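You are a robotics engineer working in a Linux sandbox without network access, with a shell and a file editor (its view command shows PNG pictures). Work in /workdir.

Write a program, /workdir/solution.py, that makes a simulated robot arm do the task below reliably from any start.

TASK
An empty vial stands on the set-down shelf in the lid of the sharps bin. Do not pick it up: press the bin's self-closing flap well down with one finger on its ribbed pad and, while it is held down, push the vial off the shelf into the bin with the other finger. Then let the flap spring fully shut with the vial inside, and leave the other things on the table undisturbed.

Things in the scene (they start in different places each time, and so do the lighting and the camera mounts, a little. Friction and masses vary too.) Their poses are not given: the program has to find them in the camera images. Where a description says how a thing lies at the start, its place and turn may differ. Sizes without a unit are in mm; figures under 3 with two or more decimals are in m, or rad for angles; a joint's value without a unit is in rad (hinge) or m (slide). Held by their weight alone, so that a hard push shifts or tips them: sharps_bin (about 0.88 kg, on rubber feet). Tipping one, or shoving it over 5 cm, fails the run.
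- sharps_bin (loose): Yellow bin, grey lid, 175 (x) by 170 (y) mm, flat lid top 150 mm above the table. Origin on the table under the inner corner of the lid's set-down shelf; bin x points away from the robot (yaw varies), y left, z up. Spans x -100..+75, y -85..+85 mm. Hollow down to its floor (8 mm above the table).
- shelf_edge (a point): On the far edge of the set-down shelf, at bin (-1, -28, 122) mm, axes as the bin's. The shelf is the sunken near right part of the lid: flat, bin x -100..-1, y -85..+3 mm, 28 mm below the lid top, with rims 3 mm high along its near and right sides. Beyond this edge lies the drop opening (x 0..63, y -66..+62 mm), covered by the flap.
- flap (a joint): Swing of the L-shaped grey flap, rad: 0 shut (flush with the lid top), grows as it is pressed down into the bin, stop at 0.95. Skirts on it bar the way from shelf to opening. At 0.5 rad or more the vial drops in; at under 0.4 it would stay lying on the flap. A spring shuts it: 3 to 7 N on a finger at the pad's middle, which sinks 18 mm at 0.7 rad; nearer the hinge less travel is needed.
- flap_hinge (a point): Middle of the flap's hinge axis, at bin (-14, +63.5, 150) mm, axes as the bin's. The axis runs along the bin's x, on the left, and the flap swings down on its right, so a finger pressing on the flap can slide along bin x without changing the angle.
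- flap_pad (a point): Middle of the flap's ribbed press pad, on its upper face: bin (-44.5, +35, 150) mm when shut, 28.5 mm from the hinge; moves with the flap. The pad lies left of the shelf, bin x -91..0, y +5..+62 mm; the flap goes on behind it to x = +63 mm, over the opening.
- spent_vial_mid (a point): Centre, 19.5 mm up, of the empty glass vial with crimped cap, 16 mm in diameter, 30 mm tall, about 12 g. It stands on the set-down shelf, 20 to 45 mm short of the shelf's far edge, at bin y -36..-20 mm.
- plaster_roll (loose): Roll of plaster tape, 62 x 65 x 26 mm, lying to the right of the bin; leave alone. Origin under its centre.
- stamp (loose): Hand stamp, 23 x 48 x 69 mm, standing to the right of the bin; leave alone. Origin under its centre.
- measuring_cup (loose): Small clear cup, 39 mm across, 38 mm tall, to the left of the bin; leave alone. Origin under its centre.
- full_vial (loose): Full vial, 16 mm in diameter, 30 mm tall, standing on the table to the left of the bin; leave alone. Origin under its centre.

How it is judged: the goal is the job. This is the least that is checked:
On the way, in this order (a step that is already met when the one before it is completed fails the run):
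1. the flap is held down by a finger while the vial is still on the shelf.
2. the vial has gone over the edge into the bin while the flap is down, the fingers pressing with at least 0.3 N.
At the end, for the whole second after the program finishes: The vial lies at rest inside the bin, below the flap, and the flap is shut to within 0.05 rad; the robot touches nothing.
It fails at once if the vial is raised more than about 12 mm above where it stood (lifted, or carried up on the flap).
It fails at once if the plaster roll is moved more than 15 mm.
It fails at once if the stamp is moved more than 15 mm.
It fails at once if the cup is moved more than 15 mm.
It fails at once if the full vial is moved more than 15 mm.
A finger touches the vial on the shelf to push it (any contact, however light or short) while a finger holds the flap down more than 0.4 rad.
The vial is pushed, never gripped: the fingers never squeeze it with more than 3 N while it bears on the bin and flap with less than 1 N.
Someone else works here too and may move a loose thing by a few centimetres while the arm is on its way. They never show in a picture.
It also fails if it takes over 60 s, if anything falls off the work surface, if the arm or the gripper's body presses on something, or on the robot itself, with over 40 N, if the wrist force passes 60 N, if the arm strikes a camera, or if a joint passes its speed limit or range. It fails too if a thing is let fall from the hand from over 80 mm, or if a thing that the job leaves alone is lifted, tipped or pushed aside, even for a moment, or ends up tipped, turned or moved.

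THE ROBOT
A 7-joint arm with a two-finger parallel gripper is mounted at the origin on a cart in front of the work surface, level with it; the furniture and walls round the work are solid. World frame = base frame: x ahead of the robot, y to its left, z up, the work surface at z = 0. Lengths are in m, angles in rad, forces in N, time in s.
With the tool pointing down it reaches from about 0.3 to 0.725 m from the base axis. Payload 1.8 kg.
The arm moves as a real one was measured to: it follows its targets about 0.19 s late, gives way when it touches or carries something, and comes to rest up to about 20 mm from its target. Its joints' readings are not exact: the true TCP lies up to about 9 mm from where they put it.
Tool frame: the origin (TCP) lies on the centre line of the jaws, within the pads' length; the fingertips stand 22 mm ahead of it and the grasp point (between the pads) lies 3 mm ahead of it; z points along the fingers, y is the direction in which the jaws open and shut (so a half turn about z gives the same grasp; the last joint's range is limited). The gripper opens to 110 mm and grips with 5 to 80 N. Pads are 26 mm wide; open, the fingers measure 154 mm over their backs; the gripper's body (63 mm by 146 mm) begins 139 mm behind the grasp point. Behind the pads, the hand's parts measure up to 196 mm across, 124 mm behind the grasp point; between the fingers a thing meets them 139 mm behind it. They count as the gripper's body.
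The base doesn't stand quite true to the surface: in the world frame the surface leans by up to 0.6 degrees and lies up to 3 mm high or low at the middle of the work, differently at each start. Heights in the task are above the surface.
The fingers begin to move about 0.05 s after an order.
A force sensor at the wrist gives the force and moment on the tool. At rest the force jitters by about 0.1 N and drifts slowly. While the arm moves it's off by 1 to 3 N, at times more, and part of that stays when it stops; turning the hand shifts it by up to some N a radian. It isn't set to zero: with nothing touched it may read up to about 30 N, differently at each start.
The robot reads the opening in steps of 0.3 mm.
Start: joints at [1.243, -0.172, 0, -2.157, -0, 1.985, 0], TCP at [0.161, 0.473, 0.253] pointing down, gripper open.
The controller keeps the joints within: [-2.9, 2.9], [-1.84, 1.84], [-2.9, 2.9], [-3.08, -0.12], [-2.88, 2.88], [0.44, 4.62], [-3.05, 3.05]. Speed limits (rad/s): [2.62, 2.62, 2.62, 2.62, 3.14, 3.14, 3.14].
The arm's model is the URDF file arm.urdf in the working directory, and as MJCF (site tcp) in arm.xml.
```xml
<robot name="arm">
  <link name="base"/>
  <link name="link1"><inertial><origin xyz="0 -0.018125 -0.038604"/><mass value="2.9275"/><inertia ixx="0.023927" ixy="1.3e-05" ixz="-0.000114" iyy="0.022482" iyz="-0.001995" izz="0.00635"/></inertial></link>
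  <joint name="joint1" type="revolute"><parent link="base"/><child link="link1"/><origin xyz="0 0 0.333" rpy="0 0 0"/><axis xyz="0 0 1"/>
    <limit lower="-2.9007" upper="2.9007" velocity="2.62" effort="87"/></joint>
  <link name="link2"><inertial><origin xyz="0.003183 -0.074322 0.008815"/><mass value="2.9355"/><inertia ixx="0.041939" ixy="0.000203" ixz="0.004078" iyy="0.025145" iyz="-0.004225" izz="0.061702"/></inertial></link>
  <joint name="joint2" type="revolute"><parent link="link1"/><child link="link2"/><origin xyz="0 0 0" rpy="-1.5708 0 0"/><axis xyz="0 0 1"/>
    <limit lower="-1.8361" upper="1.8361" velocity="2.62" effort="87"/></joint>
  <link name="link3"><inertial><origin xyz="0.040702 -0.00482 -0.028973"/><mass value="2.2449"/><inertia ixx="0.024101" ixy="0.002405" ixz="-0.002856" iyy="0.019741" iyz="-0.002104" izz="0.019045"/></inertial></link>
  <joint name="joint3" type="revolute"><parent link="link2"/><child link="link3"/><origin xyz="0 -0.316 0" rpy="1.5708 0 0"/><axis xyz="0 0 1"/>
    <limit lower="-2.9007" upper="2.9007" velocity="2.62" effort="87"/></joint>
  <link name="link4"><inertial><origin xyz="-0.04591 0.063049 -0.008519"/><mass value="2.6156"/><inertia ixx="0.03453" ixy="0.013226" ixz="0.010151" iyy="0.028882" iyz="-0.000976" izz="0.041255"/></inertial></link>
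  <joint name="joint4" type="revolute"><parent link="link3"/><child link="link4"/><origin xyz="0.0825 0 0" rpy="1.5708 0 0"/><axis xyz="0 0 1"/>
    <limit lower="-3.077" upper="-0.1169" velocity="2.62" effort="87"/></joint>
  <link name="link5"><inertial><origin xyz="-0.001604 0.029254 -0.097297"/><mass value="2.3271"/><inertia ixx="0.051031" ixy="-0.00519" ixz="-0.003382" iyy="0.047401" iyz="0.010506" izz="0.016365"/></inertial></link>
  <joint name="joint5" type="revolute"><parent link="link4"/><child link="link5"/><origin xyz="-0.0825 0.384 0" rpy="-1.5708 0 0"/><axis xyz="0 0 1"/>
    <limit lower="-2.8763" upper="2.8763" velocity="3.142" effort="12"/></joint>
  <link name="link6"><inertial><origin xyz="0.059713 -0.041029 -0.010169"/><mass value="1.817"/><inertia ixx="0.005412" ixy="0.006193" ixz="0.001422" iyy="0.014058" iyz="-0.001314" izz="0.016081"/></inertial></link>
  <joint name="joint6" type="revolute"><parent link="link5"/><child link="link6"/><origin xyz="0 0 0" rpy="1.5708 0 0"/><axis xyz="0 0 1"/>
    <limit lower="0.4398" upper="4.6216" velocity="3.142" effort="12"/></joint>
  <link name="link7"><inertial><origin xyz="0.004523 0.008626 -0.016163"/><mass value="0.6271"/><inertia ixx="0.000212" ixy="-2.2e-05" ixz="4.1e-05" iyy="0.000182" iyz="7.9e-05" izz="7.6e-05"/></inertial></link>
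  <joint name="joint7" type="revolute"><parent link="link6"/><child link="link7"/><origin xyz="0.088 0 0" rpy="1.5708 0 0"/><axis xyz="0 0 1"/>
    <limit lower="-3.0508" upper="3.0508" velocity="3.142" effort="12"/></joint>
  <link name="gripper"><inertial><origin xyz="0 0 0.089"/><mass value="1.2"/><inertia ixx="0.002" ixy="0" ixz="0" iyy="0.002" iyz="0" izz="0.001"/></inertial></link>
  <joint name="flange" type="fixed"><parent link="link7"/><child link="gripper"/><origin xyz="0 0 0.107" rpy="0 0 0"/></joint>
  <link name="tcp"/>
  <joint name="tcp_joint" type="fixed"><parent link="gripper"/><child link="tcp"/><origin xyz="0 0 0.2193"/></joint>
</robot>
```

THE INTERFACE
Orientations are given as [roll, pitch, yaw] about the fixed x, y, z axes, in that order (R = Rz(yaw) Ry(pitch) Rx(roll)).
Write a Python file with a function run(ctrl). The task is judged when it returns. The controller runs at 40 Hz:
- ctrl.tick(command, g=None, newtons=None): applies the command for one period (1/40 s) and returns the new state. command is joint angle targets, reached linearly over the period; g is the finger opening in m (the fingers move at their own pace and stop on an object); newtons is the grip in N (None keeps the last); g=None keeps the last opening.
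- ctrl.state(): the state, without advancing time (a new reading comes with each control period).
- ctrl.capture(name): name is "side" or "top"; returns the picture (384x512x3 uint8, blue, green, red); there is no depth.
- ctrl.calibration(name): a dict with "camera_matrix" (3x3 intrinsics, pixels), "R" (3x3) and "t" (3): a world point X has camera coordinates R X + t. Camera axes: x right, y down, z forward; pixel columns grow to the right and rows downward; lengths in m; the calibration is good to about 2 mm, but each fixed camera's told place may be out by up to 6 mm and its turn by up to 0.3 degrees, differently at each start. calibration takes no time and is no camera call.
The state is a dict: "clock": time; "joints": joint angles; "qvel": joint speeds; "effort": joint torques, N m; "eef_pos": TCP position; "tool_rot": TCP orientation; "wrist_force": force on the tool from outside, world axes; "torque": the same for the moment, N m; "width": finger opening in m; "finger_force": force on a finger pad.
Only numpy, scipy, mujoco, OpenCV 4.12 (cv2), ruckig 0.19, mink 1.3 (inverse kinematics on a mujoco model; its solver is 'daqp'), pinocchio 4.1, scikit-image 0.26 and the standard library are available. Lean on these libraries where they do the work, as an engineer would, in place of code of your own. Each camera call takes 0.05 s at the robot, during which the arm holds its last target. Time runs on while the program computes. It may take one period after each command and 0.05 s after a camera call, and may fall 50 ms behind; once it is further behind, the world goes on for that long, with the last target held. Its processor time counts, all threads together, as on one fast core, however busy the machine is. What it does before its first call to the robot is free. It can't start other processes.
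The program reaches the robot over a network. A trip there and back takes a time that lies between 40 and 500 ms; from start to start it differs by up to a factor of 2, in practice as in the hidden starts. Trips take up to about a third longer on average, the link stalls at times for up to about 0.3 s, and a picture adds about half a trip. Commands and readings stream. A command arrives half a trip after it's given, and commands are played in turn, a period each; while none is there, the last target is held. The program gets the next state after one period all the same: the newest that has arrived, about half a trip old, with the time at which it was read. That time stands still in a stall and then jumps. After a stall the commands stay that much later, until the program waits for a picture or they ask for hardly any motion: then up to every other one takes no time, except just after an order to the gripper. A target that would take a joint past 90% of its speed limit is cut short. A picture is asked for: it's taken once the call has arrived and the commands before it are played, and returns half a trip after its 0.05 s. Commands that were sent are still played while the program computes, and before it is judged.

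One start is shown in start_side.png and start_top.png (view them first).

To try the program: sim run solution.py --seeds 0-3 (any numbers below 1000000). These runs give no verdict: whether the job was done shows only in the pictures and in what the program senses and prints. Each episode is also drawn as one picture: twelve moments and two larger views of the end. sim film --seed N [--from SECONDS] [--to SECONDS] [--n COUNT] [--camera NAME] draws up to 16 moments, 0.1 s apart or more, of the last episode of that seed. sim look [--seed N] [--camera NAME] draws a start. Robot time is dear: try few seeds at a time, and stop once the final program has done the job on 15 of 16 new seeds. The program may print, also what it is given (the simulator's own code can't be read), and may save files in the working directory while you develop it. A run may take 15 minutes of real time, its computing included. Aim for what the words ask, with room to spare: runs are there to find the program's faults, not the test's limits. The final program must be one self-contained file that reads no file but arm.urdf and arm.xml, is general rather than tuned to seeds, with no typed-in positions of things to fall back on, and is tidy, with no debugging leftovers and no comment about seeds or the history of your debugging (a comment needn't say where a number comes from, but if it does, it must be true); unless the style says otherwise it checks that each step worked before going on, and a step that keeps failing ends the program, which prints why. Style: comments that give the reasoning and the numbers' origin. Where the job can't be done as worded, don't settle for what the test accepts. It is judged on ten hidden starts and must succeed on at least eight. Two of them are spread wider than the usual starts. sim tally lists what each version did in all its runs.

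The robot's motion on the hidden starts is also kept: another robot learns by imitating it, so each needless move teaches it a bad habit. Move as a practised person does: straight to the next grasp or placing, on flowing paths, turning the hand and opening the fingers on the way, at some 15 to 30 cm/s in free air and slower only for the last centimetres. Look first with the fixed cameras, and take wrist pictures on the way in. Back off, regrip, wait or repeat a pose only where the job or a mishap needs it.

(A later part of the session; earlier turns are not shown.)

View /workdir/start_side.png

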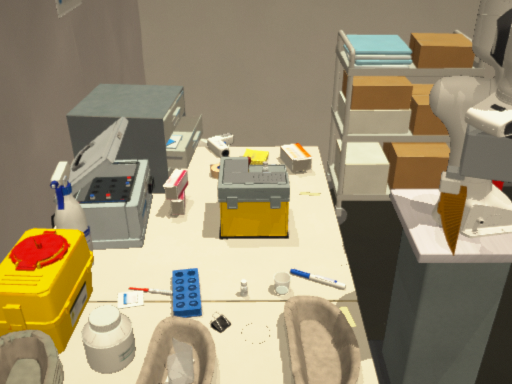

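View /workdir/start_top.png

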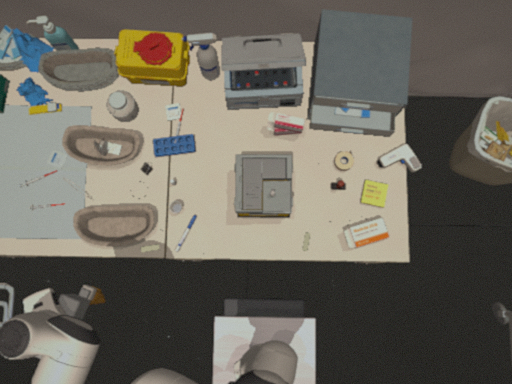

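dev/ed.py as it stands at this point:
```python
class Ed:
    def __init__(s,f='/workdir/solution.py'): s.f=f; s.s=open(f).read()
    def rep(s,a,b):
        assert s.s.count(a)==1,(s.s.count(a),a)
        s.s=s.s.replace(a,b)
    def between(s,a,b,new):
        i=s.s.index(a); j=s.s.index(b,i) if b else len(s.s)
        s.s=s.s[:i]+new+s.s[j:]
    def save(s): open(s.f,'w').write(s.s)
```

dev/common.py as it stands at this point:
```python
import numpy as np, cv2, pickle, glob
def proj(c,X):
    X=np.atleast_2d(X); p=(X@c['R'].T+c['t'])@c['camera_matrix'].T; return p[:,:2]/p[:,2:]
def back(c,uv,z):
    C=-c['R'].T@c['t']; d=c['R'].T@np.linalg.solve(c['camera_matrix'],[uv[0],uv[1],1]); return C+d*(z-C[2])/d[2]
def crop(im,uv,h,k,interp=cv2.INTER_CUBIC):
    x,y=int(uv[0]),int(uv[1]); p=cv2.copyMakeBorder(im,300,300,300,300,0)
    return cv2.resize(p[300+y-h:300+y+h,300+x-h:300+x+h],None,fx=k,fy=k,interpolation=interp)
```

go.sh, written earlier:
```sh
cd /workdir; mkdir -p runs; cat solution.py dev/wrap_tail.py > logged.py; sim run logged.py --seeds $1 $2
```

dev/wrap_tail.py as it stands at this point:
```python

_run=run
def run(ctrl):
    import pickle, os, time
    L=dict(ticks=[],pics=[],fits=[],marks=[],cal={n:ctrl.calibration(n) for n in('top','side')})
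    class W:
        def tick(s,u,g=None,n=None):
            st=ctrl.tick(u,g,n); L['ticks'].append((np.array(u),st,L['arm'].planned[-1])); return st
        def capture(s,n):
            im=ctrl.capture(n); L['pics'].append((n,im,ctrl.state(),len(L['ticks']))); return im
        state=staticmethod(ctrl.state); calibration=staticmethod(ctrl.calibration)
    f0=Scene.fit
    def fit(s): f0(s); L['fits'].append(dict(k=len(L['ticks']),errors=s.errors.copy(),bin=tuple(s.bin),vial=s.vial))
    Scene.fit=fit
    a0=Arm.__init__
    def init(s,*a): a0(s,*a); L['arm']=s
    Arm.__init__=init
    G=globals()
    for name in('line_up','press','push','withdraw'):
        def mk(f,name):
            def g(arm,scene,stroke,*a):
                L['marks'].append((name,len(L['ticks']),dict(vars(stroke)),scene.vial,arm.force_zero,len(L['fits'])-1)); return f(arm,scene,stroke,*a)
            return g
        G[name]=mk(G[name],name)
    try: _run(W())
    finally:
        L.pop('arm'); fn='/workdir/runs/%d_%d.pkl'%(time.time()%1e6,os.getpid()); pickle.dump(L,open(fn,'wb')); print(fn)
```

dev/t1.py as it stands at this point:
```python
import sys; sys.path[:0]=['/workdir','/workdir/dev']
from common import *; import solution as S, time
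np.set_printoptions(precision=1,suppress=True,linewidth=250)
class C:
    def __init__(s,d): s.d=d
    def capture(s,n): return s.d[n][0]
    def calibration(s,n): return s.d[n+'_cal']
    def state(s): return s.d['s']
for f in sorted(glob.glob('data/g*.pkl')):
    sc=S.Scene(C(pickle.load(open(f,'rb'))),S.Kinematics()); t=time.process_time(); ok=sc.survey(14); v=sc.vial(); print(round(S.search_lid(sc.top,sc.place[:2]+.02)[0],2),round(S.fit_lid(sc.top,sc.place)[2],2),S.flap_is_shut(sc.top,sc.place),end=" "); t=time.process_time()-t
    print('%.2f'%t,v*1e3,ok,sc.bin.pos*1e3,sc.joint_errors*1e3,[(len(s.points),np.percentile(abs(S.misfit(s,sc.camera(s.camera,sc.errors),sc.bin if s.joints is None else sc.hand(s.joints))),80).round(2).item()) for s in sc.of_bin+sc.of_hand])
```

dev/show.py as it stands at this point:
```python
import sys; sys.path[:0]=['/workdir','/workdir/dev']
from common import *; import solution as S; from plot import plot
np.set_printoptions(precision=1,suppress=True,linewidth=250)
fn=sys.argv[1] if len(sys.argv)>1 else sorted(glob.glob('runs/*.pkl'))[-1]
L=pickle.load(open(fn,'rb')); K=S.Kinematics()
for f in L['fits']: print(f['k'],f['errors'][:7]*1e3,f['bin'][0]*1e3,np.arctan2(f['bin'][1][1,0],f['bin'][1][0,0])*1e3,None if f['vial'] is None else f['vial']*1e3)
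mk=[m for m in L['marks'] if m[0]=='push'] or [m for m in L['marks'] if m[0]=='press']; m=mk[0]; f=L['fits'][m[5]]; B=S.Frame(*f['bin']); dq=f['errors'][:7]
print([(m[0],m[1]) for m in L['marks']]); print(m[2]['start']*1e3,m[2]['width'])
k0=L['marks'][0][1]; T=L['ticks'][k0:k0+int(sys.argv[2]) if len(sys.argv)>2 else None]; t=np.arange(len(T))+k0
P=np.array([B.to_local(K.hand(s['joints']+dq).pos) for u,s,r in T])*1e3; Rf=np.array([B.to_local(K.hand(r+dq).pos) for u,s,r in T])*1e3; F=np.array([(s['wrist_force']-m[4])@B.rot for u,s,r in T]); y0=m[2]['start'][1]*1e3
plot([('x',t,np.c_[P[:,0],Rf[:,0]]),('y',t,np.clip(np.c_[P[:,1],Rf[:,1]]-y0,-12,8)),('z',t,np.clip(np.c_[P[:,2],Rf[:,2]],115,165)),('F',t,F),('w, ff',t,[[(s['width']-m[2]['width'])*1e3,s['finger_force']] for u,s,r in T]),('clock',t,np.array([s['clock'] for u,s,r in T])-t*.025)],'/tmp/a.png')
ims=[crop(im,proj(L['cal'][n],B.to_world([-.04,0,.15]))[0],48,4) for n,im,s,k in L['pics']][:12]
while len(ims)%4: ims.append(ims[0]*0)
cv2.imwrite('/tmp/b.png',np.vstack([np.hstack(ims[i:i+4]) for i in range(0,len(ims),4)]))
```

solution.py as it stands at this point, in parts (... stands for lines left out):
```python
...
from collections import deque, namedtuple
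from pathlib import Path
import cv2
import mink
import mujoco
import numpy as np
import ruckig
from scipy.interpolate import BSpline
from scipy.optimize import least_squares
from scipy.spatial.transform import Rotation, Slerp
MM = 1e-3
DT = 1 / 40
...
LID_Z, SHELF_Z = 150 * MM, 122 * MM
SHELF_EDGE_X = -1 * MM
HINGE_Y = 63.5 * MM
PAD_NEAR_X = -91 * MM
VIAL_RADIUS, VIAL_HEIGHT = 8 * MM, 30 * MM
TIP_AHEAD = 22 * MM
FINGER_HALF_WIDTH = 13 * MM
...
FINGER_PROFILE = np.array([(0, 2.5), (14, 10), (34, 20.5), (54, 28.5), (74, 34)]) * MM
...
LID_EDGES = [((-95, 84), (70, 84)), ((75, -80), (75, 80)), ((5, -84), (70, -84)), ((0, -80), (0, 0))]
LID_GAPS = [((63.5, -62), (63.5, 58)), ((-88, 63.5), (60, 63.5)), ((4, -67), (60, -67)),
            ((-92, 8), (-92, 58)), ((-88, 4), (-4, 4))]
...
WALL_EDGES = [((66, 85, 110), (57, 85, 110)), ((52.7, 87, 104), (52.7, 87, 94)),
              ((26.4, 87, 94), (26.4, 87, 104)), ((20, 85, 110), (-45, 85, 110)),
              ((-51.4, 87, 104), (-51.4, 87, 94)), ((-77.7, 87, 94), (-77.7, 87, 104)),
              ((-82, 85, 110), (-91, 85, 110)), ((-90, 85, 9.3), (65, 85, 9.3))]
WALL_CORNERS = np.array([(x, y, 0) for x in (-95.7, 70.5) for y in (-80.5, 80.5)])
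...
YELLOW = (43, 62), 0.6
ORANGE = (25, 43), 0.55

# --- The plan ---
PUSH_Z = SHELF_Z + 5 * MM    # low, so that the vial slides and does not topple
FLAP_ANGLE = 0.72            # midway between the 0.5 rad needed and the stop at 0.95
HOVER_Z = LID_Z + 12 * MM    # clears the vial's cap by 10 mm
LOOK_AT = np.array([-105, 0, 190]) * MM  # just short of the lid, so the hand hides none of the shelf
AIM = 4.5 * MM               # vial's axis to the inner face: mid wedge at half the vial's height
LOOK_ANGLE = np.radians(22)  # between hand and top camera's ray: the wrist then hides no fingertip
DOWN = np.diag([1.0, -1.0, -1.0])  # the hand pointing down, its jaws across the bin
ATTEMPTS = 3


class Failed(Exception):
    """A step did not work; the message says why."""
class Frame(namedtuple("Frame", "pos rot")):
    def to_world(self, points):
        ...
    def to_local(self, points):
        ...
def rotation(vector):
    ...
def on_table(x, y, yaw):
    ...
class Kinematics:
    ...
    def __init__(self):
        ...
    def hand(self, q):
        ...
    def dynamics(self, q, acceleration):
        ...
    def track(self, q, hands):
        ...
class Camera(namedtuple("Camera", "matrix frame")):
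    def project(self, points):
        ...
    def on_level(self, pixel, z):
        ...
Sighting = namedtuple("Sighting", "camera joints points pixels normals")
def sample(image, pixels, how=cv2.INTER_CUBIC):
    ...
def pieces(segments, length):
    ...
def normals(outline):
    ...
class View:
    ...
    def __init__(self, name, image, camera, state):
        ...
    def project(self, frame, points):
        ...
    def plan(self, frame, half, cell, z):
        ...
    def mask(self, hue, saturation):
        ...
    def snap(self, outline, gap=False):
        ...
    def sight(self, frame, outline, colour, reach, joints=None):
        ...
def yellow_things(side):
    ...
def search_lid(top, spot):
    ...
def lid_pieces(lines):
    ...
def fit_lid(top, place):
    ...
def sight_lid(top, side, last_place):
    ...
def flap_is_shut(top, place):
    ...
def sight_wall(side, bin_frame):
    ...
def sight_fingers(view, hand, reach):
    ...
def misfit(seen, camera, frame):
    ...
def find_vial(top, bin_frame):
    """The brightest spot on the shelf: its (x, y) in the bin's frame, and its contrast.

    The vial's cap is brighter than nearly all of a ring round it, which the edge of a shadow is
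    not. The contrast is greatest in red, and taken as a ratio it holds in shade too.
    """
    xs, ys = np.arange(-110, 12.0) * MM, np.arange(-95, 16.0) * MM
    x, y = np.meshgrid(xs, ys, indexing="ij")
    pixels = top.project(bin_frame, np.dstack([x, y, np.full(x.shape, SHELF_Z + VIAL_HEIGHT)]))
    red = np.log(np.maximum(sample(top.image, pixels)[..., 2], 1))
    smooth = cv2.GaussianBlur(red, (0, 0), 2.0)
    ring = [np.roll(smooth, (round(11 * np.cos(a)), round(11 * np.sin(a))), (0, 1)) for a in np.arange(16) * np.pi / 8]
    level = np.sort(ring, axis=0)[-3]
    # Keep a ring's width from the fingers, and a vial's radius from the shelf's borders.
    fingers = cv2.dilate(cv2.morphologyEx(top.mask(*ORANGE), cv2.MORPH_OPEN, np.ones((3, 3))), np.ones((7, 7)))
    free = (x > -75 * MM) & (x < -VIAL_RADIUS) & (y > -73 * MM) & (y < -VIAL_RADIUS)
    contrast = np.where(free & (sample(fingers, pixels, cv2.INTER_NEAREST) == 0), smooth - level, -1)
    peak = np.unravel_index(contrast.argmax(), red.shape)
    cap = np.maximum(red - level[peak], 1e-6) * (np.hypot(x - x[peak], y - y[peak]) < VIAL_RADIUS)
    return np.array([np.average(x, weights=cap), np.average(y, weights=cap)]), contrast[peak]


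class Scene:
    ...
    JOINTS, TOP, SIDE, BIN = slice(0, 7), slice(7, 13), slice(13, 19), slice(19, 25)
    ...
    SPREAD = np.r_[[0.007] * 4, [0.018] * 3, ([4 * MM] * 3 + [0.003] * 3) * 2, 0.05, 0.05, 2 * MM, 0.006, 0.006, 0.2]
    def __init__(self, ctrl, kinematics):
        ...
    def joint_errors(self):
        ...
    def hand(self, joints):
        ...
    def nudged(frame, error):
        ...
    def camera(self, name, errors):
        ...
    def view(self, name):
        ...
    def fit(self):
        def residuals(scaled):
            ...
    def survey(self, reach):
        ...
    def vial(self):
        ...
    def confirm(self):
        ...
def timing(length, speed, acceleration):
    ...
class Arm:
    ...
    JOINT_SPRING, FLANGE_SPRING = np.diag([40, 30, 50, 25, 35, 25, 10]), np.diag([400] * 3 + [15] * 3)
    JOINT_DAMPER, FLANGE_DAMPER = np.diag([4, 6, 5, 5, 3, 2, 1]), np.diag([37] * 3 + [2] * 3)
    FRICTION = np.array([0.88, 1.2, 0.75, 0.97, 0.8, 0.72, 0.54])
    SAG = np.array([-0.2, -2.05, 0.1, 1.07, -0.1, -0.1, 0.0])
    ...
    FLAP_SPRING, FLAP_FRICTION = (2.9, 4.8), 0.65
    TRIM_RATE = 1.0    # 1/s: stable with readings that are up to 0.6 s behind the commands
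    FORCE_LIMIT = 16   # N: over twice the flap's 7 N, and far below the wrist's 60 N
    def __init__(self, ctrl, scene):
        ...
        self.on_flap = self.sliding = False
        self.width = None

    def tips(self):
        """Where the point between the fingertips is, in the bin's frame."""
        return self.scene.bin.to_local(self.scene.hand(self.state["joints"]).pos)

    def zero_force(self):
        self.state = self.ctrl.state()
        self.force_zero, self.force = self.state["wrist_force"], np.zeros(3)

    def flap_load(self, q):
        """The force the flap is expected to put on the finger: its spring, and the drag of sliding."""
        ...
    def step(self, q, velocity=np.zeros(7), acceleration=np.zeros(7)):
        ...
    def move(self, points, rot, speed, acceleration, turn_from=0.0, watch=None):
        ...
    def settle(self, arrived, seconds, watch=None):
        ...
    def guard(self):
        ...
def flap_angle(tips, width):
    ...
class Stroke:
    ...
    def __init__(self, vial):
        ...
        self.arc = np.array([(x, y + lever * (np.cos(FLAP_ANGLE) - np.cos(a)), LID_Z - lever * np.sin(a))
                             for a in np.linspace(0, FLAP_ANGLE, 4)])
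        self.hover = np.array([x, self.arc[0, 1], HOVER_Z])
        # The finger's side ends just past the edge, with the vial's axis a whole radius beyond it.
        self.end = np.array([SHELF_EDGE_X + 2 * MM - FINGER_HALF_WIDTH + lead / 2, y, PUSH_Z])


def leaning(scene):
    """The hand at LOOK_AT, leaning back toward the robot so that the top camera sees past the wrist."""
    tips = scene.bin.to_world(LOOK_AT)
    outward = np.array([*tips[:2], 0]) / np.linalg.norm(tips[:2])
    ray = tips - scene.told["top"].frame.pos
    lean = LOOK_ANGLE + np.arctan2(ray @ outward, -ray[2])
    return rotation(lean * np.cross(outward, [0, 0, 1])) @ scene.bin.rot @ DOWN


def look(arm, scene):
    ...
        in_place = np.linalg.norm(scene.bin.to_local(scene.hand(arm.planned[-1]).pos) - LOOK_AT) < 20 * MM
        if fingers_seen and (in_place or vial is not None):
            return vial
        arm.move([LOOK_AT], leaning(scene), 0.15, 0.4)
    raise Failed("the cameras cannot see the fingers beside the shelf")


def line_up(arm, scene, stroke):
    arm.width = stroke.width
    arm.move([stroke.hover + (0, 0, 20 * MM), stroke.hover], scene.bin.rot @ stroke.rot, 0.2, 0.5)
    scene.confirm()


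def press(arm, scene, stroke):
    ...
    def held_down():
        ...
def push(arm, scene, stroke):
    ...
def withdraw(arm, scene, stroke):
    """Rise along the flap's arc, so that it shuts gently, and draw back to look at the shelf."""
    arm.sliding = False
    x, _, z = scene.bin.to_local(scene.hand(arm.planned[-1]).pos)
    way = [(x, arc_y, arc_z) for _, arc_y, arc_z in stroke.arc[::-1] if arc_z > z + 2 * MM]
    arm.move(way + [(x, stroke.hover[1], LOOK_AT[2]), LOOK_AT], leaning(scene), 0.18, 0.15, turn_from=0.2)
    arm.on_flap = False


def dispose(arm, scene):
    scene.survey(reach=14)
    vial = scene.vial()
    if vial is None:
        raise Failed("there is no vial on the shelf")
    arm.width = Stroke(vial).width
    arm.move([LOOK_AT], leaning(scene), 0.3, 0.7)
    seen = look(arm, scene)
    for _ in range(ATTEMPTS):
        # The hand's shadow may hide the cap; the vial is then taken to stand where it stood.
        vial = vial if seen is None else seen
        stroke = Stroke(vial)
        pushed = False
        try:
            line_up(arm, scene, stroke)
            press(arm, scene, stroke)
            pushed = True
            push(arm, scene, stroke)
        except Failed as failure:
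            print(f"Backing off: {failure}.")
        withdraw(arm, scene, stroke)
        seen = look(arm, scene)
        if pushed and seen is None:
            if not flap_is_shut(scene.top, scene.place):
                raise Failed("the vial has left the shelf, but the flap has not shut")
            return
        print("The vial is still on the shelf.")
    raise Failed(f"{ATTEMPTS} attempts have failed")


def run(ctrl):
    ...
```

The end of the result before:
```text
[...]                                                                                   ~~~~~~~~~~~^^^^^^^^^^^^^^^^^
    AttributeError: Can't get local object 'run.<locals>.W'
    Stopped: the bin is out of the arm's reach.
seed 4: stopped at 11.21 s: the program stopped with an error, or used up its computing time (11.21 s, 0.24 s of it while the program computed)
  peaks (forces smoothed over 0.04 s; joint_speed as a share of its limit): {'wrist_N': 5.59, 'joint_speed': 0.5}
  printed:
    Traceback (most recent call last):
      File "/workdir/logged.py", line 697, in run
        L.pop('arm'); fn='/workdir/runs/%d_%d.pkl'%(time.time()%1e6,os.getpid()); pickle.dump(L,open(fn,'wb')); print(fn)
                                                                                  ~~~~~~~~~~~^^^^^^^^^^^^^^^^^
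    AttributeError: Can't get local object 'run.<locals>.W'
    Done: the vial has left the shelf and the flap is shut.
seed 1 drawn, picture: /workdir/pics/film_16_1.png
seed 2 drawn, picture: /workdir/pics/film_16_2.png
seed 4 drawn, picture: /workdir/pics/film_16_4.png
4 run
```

```bash
cd /workdir/dev; python - <<'E'
from ed import Ed
e=Ed()
e.between("LOOK_AT =","AIM =","LOOK_X = -100 * MM           # over the lid's near edge, so that the hand hides none of the vial\nLOOK_Z = LID_Z + 40 * MM\n")
e.rep("np.radians(22)","np.radians(18)")
e.rep("(x > -75 * MM)","(x > -68 * MM)")
e.between("def leaning","def line_up",'''def look_pose(scene):
    """Fingertips (bin frame) and turn of a hand leaning back so that the top camera sees past the wrist."""
    tips = scene.bin.to_world([LOOK_X, 0, LOOK_Z])
    radius = np.linalg.norm(tips[:2])
    outward = np.array([*tips[:2], 0]) / radius
    # Near the base, leaning back would fold the elbow to its limit; a higher hand spares it that.
    tips[2] += 0.6 * max(0.45 - radius, 0)
    ray = tips - scene.told["top"].frame.pos
    lean = LOOK_ANGLE + np.arctan2(ray @ outward, -ray[2])
    return scene.bin.to_local(tips), rotation(lean * np.cross(outward, [0, 0, 1])) @ scene.bin.rot @ DOWN


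def go_to_look(arm, scene):
    tips, rot = look_pose(scene)
    arm.move([tips], rot, 0.3, 0.6)


def look(arm, scene):
    """Find the vial (None if it is not seen), following the bin if a move of it has spoilt the view."""
    for _ in range(ATTEMPTS):
        fingers_seen = scene.survey(reach=9)
        vial = scene.vial()
        in_place = np.linalg.norm(arm.goal() - look_pose(scene)[0]) < 20 * MM
        if fingers_seen and (in_place or vial is not None):
            return vial
        go_to_look(arm, scene)
    raise Failed("the cameras cannot see the fingers beside the shelf")


''')
e.rep("    def zero_force",'''    def goal(self):
        """Where that point was last sent."""
        return self.scene.bin.to_local(self.scene.hand(self.planned[-1]).pos)

    def zero_force''')
e.rep("x, _, z = scene.bin.to_local(scene.hand(arm.planned[-1]).pos)","x, _, z = arm.goal()")
e.rep("    arm.move(way + [(x, stroke.hover[1], LOOK_AT[2]), LOOK_AT], leaning(scene), 0.18, 0.15, turn_from=0.2)","    tips, rot = look_pose(scene)\n    arm.move(way + [(x, stroke.hover[1], LOOK_Z), tips], rot, 0.18, 0.15, turn_from=0.2)")
e.rep("    arm.move([LOOK_AT], leaning(scene), 0.3, 0.7)","    go_to_look(arm, scene)")
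e.save()
e=Ed('wrap_tail.py'); e.rep("vial=s.vial)","vial=None)"); e.rep("dict(vars(stroke)),scene.vial,","dict(vars(stroke),start=stroke.arc[-1]),None,"); e.save()
E
cd ..; find runs -size -100k -delete; ls -la runs; python - <<'E'
import sys; sys.path[:0]=['/workdir','/workdir/dev']
import numpy as np, solution as S, surrogate as U
np.set_printoptions(precision=2,suppress=True)
class Stop(Exception): pass
for pl in [(.43,0,0),(.45,-.1,.5),(.45,.15,-.5),(.47,0,0),(.55,0,0),(.68,.2,-.5),(.70,-.1,.5),(.72,0,0)]:
    c=U.Sim(0); sc=S.Scene(c,S.Kinematics()); sc.bin=S.on_table(*pl); a=S.Arm(c,sc); Q=[]
    def step(q,v=0,acc=0): a.planned.append(q); Q.append((q,v))
    a.step=step; st=S.Stroke([-.03,-.028]); sc.confirm=lambda:0
    S.go_to_look(a,sc); ql=a.planned[-1]; S.line_up(a,sc,st); a.move(st.arc,sc.bin.rot@st.rot,.05,.15);a.move([st.end],sc.bin.rot@st.rot,.05,.15); qe=a.planned[-1]; S.withdraw(a,sc,st)
    print(pl,ql,qe,'q4min %.2f'%min(q[3] for q,v in Q),np.abs([v for q,v in Q]).max(0))
E
bash dev/go.sh 3,5,6,7 || true
```

View /workdir/pics/film_16_2.png

```text
total 22120
drwxr-xr-x 2 agent agent    4096 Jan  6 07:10 .
drwxr-xr-x 6 agent agent    4096 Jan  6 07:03 ..
-rw-r--r-- 1 agent agent 8291326 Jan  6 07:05 219108_1796.pkl
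-rw-r--r-- 1 agent agent 1180531 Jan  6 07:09 219385_2030.pkl
-rw-r--r-- 1 agent agent 4393959 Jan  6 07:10 219413_2027.pkl
-rw-r--r-- 1 agent agent 4383555 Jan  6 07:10 219413_2031.pkl
-rw-r--r-- 1 agent agent 4381458 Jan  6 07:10 219413_2033.pkl
(0.43, 0, 0) [-0.   -1.16 -0.   -2.87 -0.    2.04 -0.  ] [ 0.01 -0.31 -0.   -2.58 -0.    2.27  0.01] q4min -2.87 [1.12 1.18 0.   0.73 0.19 0.29 0.42]
(0.45, -0.1, 0.5) [-0.39 -0.96 -0.   -2.92 -0.    2.36 -0.89] [-0.23 -0.21 -0.   -2.48 -0.    2.27 -0.73] q4min -2.96 [1.17 1.15 0.   0.77 0.26 0.61 0.84]
(0.45, 0.15, -0.5) [ 0.5  -0.86 -0.   -2.91 -0.    2.47  1.  ] [ 0.35 -0.15 -0.   -2.41 -0.    2.27  0.85] q4min -2.91 [0.72 1.03 0.   0.87 0.07 0.57 0.9 ]
(0.47, 0, 0) [-0.   -1.02 -0.   -2.89 -0.    2.23 -0.  ] [ 0.01 -0.19 -0.   -2.45 -0.    2.27  0.01] q4min -2.90 [1.01 1.26 0.   0.74 0.18 0.31 0.35]
(0.55, 0, 0) [-0.   -0.67 -0.   -2.87 -0.    2.62 -0.  ] [ 0.01  0.04 -0.   -2.19 -0.    2.23  0.01] q4min -2.89 [0.84 0.99 0.   1.09 0.17 0.86 0.26]
(0.68, 0.2, -0.5) [ 0.4  -0.09 -0.   -2.46 -0.    2.94  0.9 ] [ 0.3   0.54 -0.   -1.46 -0.    2.    0.8 ] q4min -2.54 [0.62 0.9  0.   1.47 0.19 1.4  0.75]
(0.7, -0.1, 0.5) [-0.24 -0.12 -0.   -2.49 -0.    2.92 -0.74] [-0.15  0.5  -0.   -1.52 -0.    2.03 -0.65] q4min -2.74 [0.76 0.95 0.   1.53 0.25 1.4  0.42]
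(0.72, 0, 0) [-0.   -0.14 -0.   -2.5  -0.    2.9   0.  ] [ 0.01  0.55 -0.   -1.44 -0.    2.    0.01] q4min -2.68 [0.69 1.03 0.   1.65 0.15 1.39 0.11]
seed 3: ran (12.67 s, 0.24 s of it while the program computed)
  peaks (forces smoothed over 0.04 s; joint_speed as a share of its limit): {'wrist_N': 5.48, 'joint_speed': 0.45}
  printed:
    Done: the vial has left the shelf and the flap is shut.
    /workdir/runs/219553_2128.pkl
seed 5: ran (13.02 s, 0.26 s of it while the program computed)
  peaks (forces smoothed over 0.04 s; joint_speed as a share of its limit): {'wrist_N': 5.67, 'joint_speed': 0.47}
  printed:
    Done: the vial has left the shelf and the flap is shut.
    /workdir/runs/219553_2132.pkl
seed 6: ran (7.57 s, 0.21 s of it while the program computed)
  peaks (forces smoothed over 0.04 s; joint_speed as a share of its limit): {'wrist_N': 1.8, 'joint_speed': 0.3}
  printed:
    Stopped: the cameras cannot see the fingers beside the shelf.
    /workdir/runs/219545_2130.pkl
seed 7: ran (12.51 s, 0.3 s of it while the program computed)
  peaks (forces smoothed over 0.04 s; joint_speed as a share of its limit): {'wrist_N': 5.43, 'joint_speed': 0.47}
  printed:
    Done: the vial has left the shelf and the flap is shut.
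    /workdir/runs/219552_2129.pkl
seed 3 drawn, picture: /workdir/pics/film_20_3.png
seed 5 drawn, picture: /workdir/pics/film_20_5.png
seed 6 drawn, picture: /workdir/pics/film_20_6.png
seed 7 drawn, picture: /workdir/pics/film_20_7.png
4 run
find: cannot delete ‘runs’: Directory not empty
```

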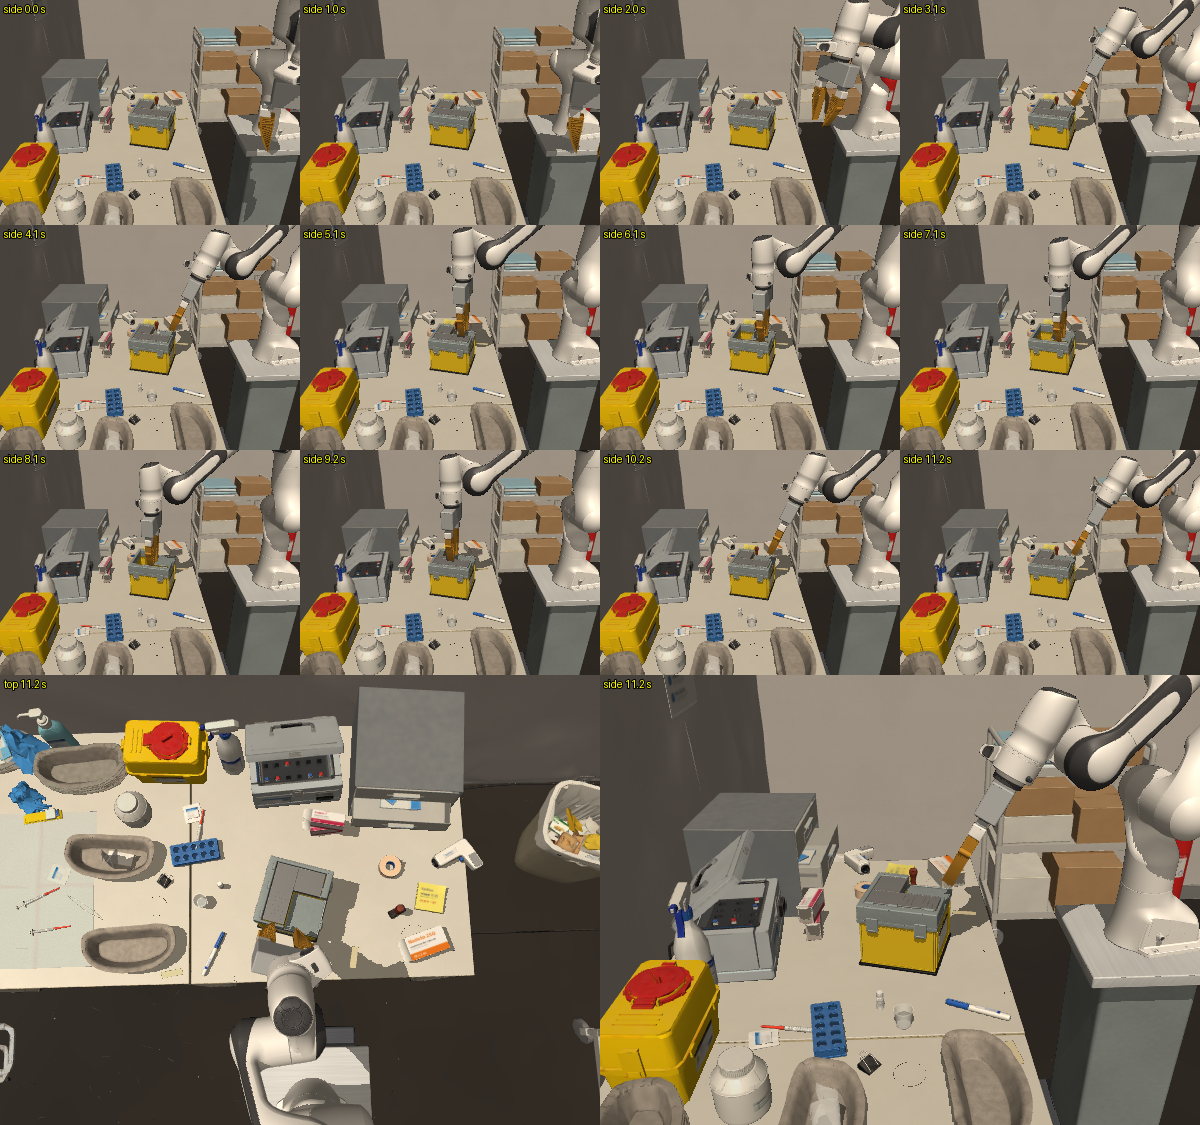

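```bash
cd /workdir; rm runs/219385* runs/219413*; cat > dev/replay.py <<'E'
"""Re-run the perception on logged pictures, drawing what was found."""
import sys; sys.path[:0]=['/workdir','/workdir/dev']
from common import *; import solution as S
np.set_printoptions(precision=1,suppress=True,linewidth=250)
def replay(fn,verbose=True):
    L=pickle.load(open(fn,'rb')); pics=list(L['pics']); ims=[]
    class C:
        def capture(s,n): s.p=pics.pop(0); assert s.p[0]==n; return s.p[1]
        def state(s): return s.p[2]
        def calibration(s,n): return L['cal'][n]
    sc=S.Scene(C(),S.Kinematics()); first=True; out=[]
    while pics:
        cur=pics[:2] if pics[0][0]=='top' else pics[:1]; nh=len(sc.of_hand); info=''
        try:
            if len(cur)==2: ok=sc.survey(14 if first else 9); v,c=S.find_vial(sc.top,S.on_table(*sc.place))[:2]; info='%s vial %s %.3f shut %s'%(ok,v*1e3,c,S.flap_is_shut(sc.top,sc.place))
            else: sc.confirm()
        except S.Failed as e: info='FAILED '+str(e)
        new=sc.of_hand[nh:]+sc.of_bin[-len(cur):]
        fit=[(s.camera,len(s.points),np.percentile(abs(S.misfit(s,sc.camera(s.camera,sc.errors),sc.bin if s.joints is None else sc.hand(s.joints))),80).round(2).item()) for s in new if len(s.points)]
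        if verbose: print('  ',sc.bin.pos*1e3,'%.3f'%sc.place[2],sc.joint_errors*1e3,fit,info)
        out.append((sc.errors.copy(),sc.bin))
        if not first:
          for n,im,s,k in cur:
            c=sc.camera(n,sc.errors).project(sc.bin.to_world([-.06,0,.17])); o=crop(im,c,38,4); c=c.astype(int)
            for sg in new:
                if sg.camera==n:
                    for a in sg.pixels: cv2.circle(o,tuple(((a-c+38.5)*4).astype(int)),1,(255,0,0) if sg.joints is not None else (0,0,255),-1)
            ims.append(o)
        first=False
    return ims,out,L
if __name__=='__main__':
    rows=[]
    for fn in sys.argv[1:]:
        print(fn); ims=replay(fn)[0]; ims=(ims+[ims[0]*0]*5)[:5]; rows.append(np.hstack(ims))
    cv2.imwrite('/tmp/b.png',np.vstack(rows))
E
python dev/replay.py runs/2195*
```

View /tmp/b.png

```text
runs/219545_2130.pkl
   [571.4   8.8   1. ] -0.083 [ 3.5  2.9  3.6 -3.2  3.2 -9.1 -0.7] [('top', 28, 0.21), ('side', 27, 0.22), ('top', 35, 0.6), ('side', 22, 0.14)] True vial [-19.1 -26. ] 0.180 shut True
   [571.6   8.5   1.1] -0.086 [ 0.8  5.2  1.6 -0.5 10.3 -4.9 38.1] [('side', 31, 0.36), ('top', 36, 0.68), ('side', 22, 0.16)] False vial [-19.1 -25.7] 0.188 shut True
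   [571.6   8.    0.7] -0.085 [ 0.4  6.8  1.2  0.9 12.5 -5.9 42.8] [('side', 36, 0.25), ('top', 35, 0.73), ('side', 22, 0.17)] False vial [-19.2 -25.6] 0.181 shut True
   [571.8   7.9   0.6] -0.085 [ 0.4  7.2  1.   1.2 13.1 -6.1 43.5] [('side', 35, 0.22), ('top', 35, 0.68), ('side', 23, 0.18)] False vial [-19.3 -25.7] 0.174 shut True
runs/219552_2129.pkl
   [595.8  83.7   1.3] -0.189 [ 0.9  1.2  0.8 -2.4  7.1 -0.3  3.4] [('top', 26, 0.5), ('side', 26, 0.17), ('top', 35, 0.52), ('side', 26, 0.13)] True vial [-35.4 -20.7] 0.217 shut True
   [594.5  81.3   1.6] -0.188 [ 1.9  3.4 -0.6 -2.3 12.  -2.7 27.9] [('top', 44, 0.5), ('side', 18, 0.33), ('top', 35, 0.58), ('side', 26, 0.29)] True vial [-35.5 -20.8] 0.222 shut True
   [594.2  81.7   1.2] -0.188 [ 2.9  5.9 -0.4 -3.3 10.3  0.7 28. ] [('side', 36, 0.26), ('side', 26, 0.16)] 
   [595.3  82.4   1.5] -0.190 [ 3.5  5.2 -1.6 -4.1 11.7  2.1 29. ] [('top', 41, 0.35), ('side', 15, 0.39), ('top', 35, 0.49), ('side', 26, 0.24)] True vial [-37.6 -31.8] 0.017 shut True
runs/219553_2128.pkl
   [476.7   2.1   0.9] 0.057 [ 1.7 -1.5  1.8 -0.9  6.2 -9.   5.5] [('top', 27, 0.44), ('side', 26, 0.26), ('top', 37, 0.5), ('side', 18, 0.28)] True vial [-41.6 -30.6] 0.136 shut True
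   [477.5   0.6  -0.6] 0.059 [  2.5   3.7  -5.    4.9  14.4 -11.4  34.3] [('top', 30, 0.38), ('side', 40, 0.31), ('top', 37, 0.48), ('side', 17, 0.23)] True vial [-41.6 -30.3] 0.133 shut True
   [476.8   0.6   0. ] 0.059 [  3.1   3.2  -5.9   7.1  15.4 -15.5  31. ] [('side', 36, 0.35), ('side', 18, 0.29)] 
   [477.3   0.9  -0. ] 0.058 [  2.    2.7  -5.6   5.4  17.1 -12.4  30.7] [('top', 31, 0.48), ('side', 40, 0.32), ('top', 37, 0.54), ('side', 18, 0.34)] True vial [ -9.3 -44.8] 0.023 shut True
runs/219553_2132.pkl
   [589.5  -2.6  -0.4] -0.152 [ 1.5 -2.6  1.4  1.2  4.3 -2.9 -2.3] [('top', 28, 0.59), ('side', 26, 0.22), ('top', 37, 0.24), ('side', 23, 0.18)] True vial [-41.2 -29.5] 0.297 shut True
   [590.9  -7.8   0.2] -0.152 [-1.1 -2.1 -1.2 -1.2  6.5 -7.8 31.4] [('top', 35, 0.36), ('side', 29, 0.45), ('top', 37, 0.31), ('side', 25, 0.19)] True vial [-41.3 -29.4] 0.300 shut True
   [590.8  -7.    0.6] -0.152 [ 0.8 -2.9 -0.7 -7.4  3.7  3.8 34.2] [('side', 38, 0.27), ('side', 25, 0.23)] 
   [591.6  -6.5   0. ] -0.150 [ 0.4 -0.8 -2.2 -4.8 10.6  0.4 34.5] [('top', 32, 0.27), ('side', 34, 0.38), ('top', 37, 0.25), ('side', 22, 0.16)] True vial [-12.5 -28.6] 0.019 shut True
```

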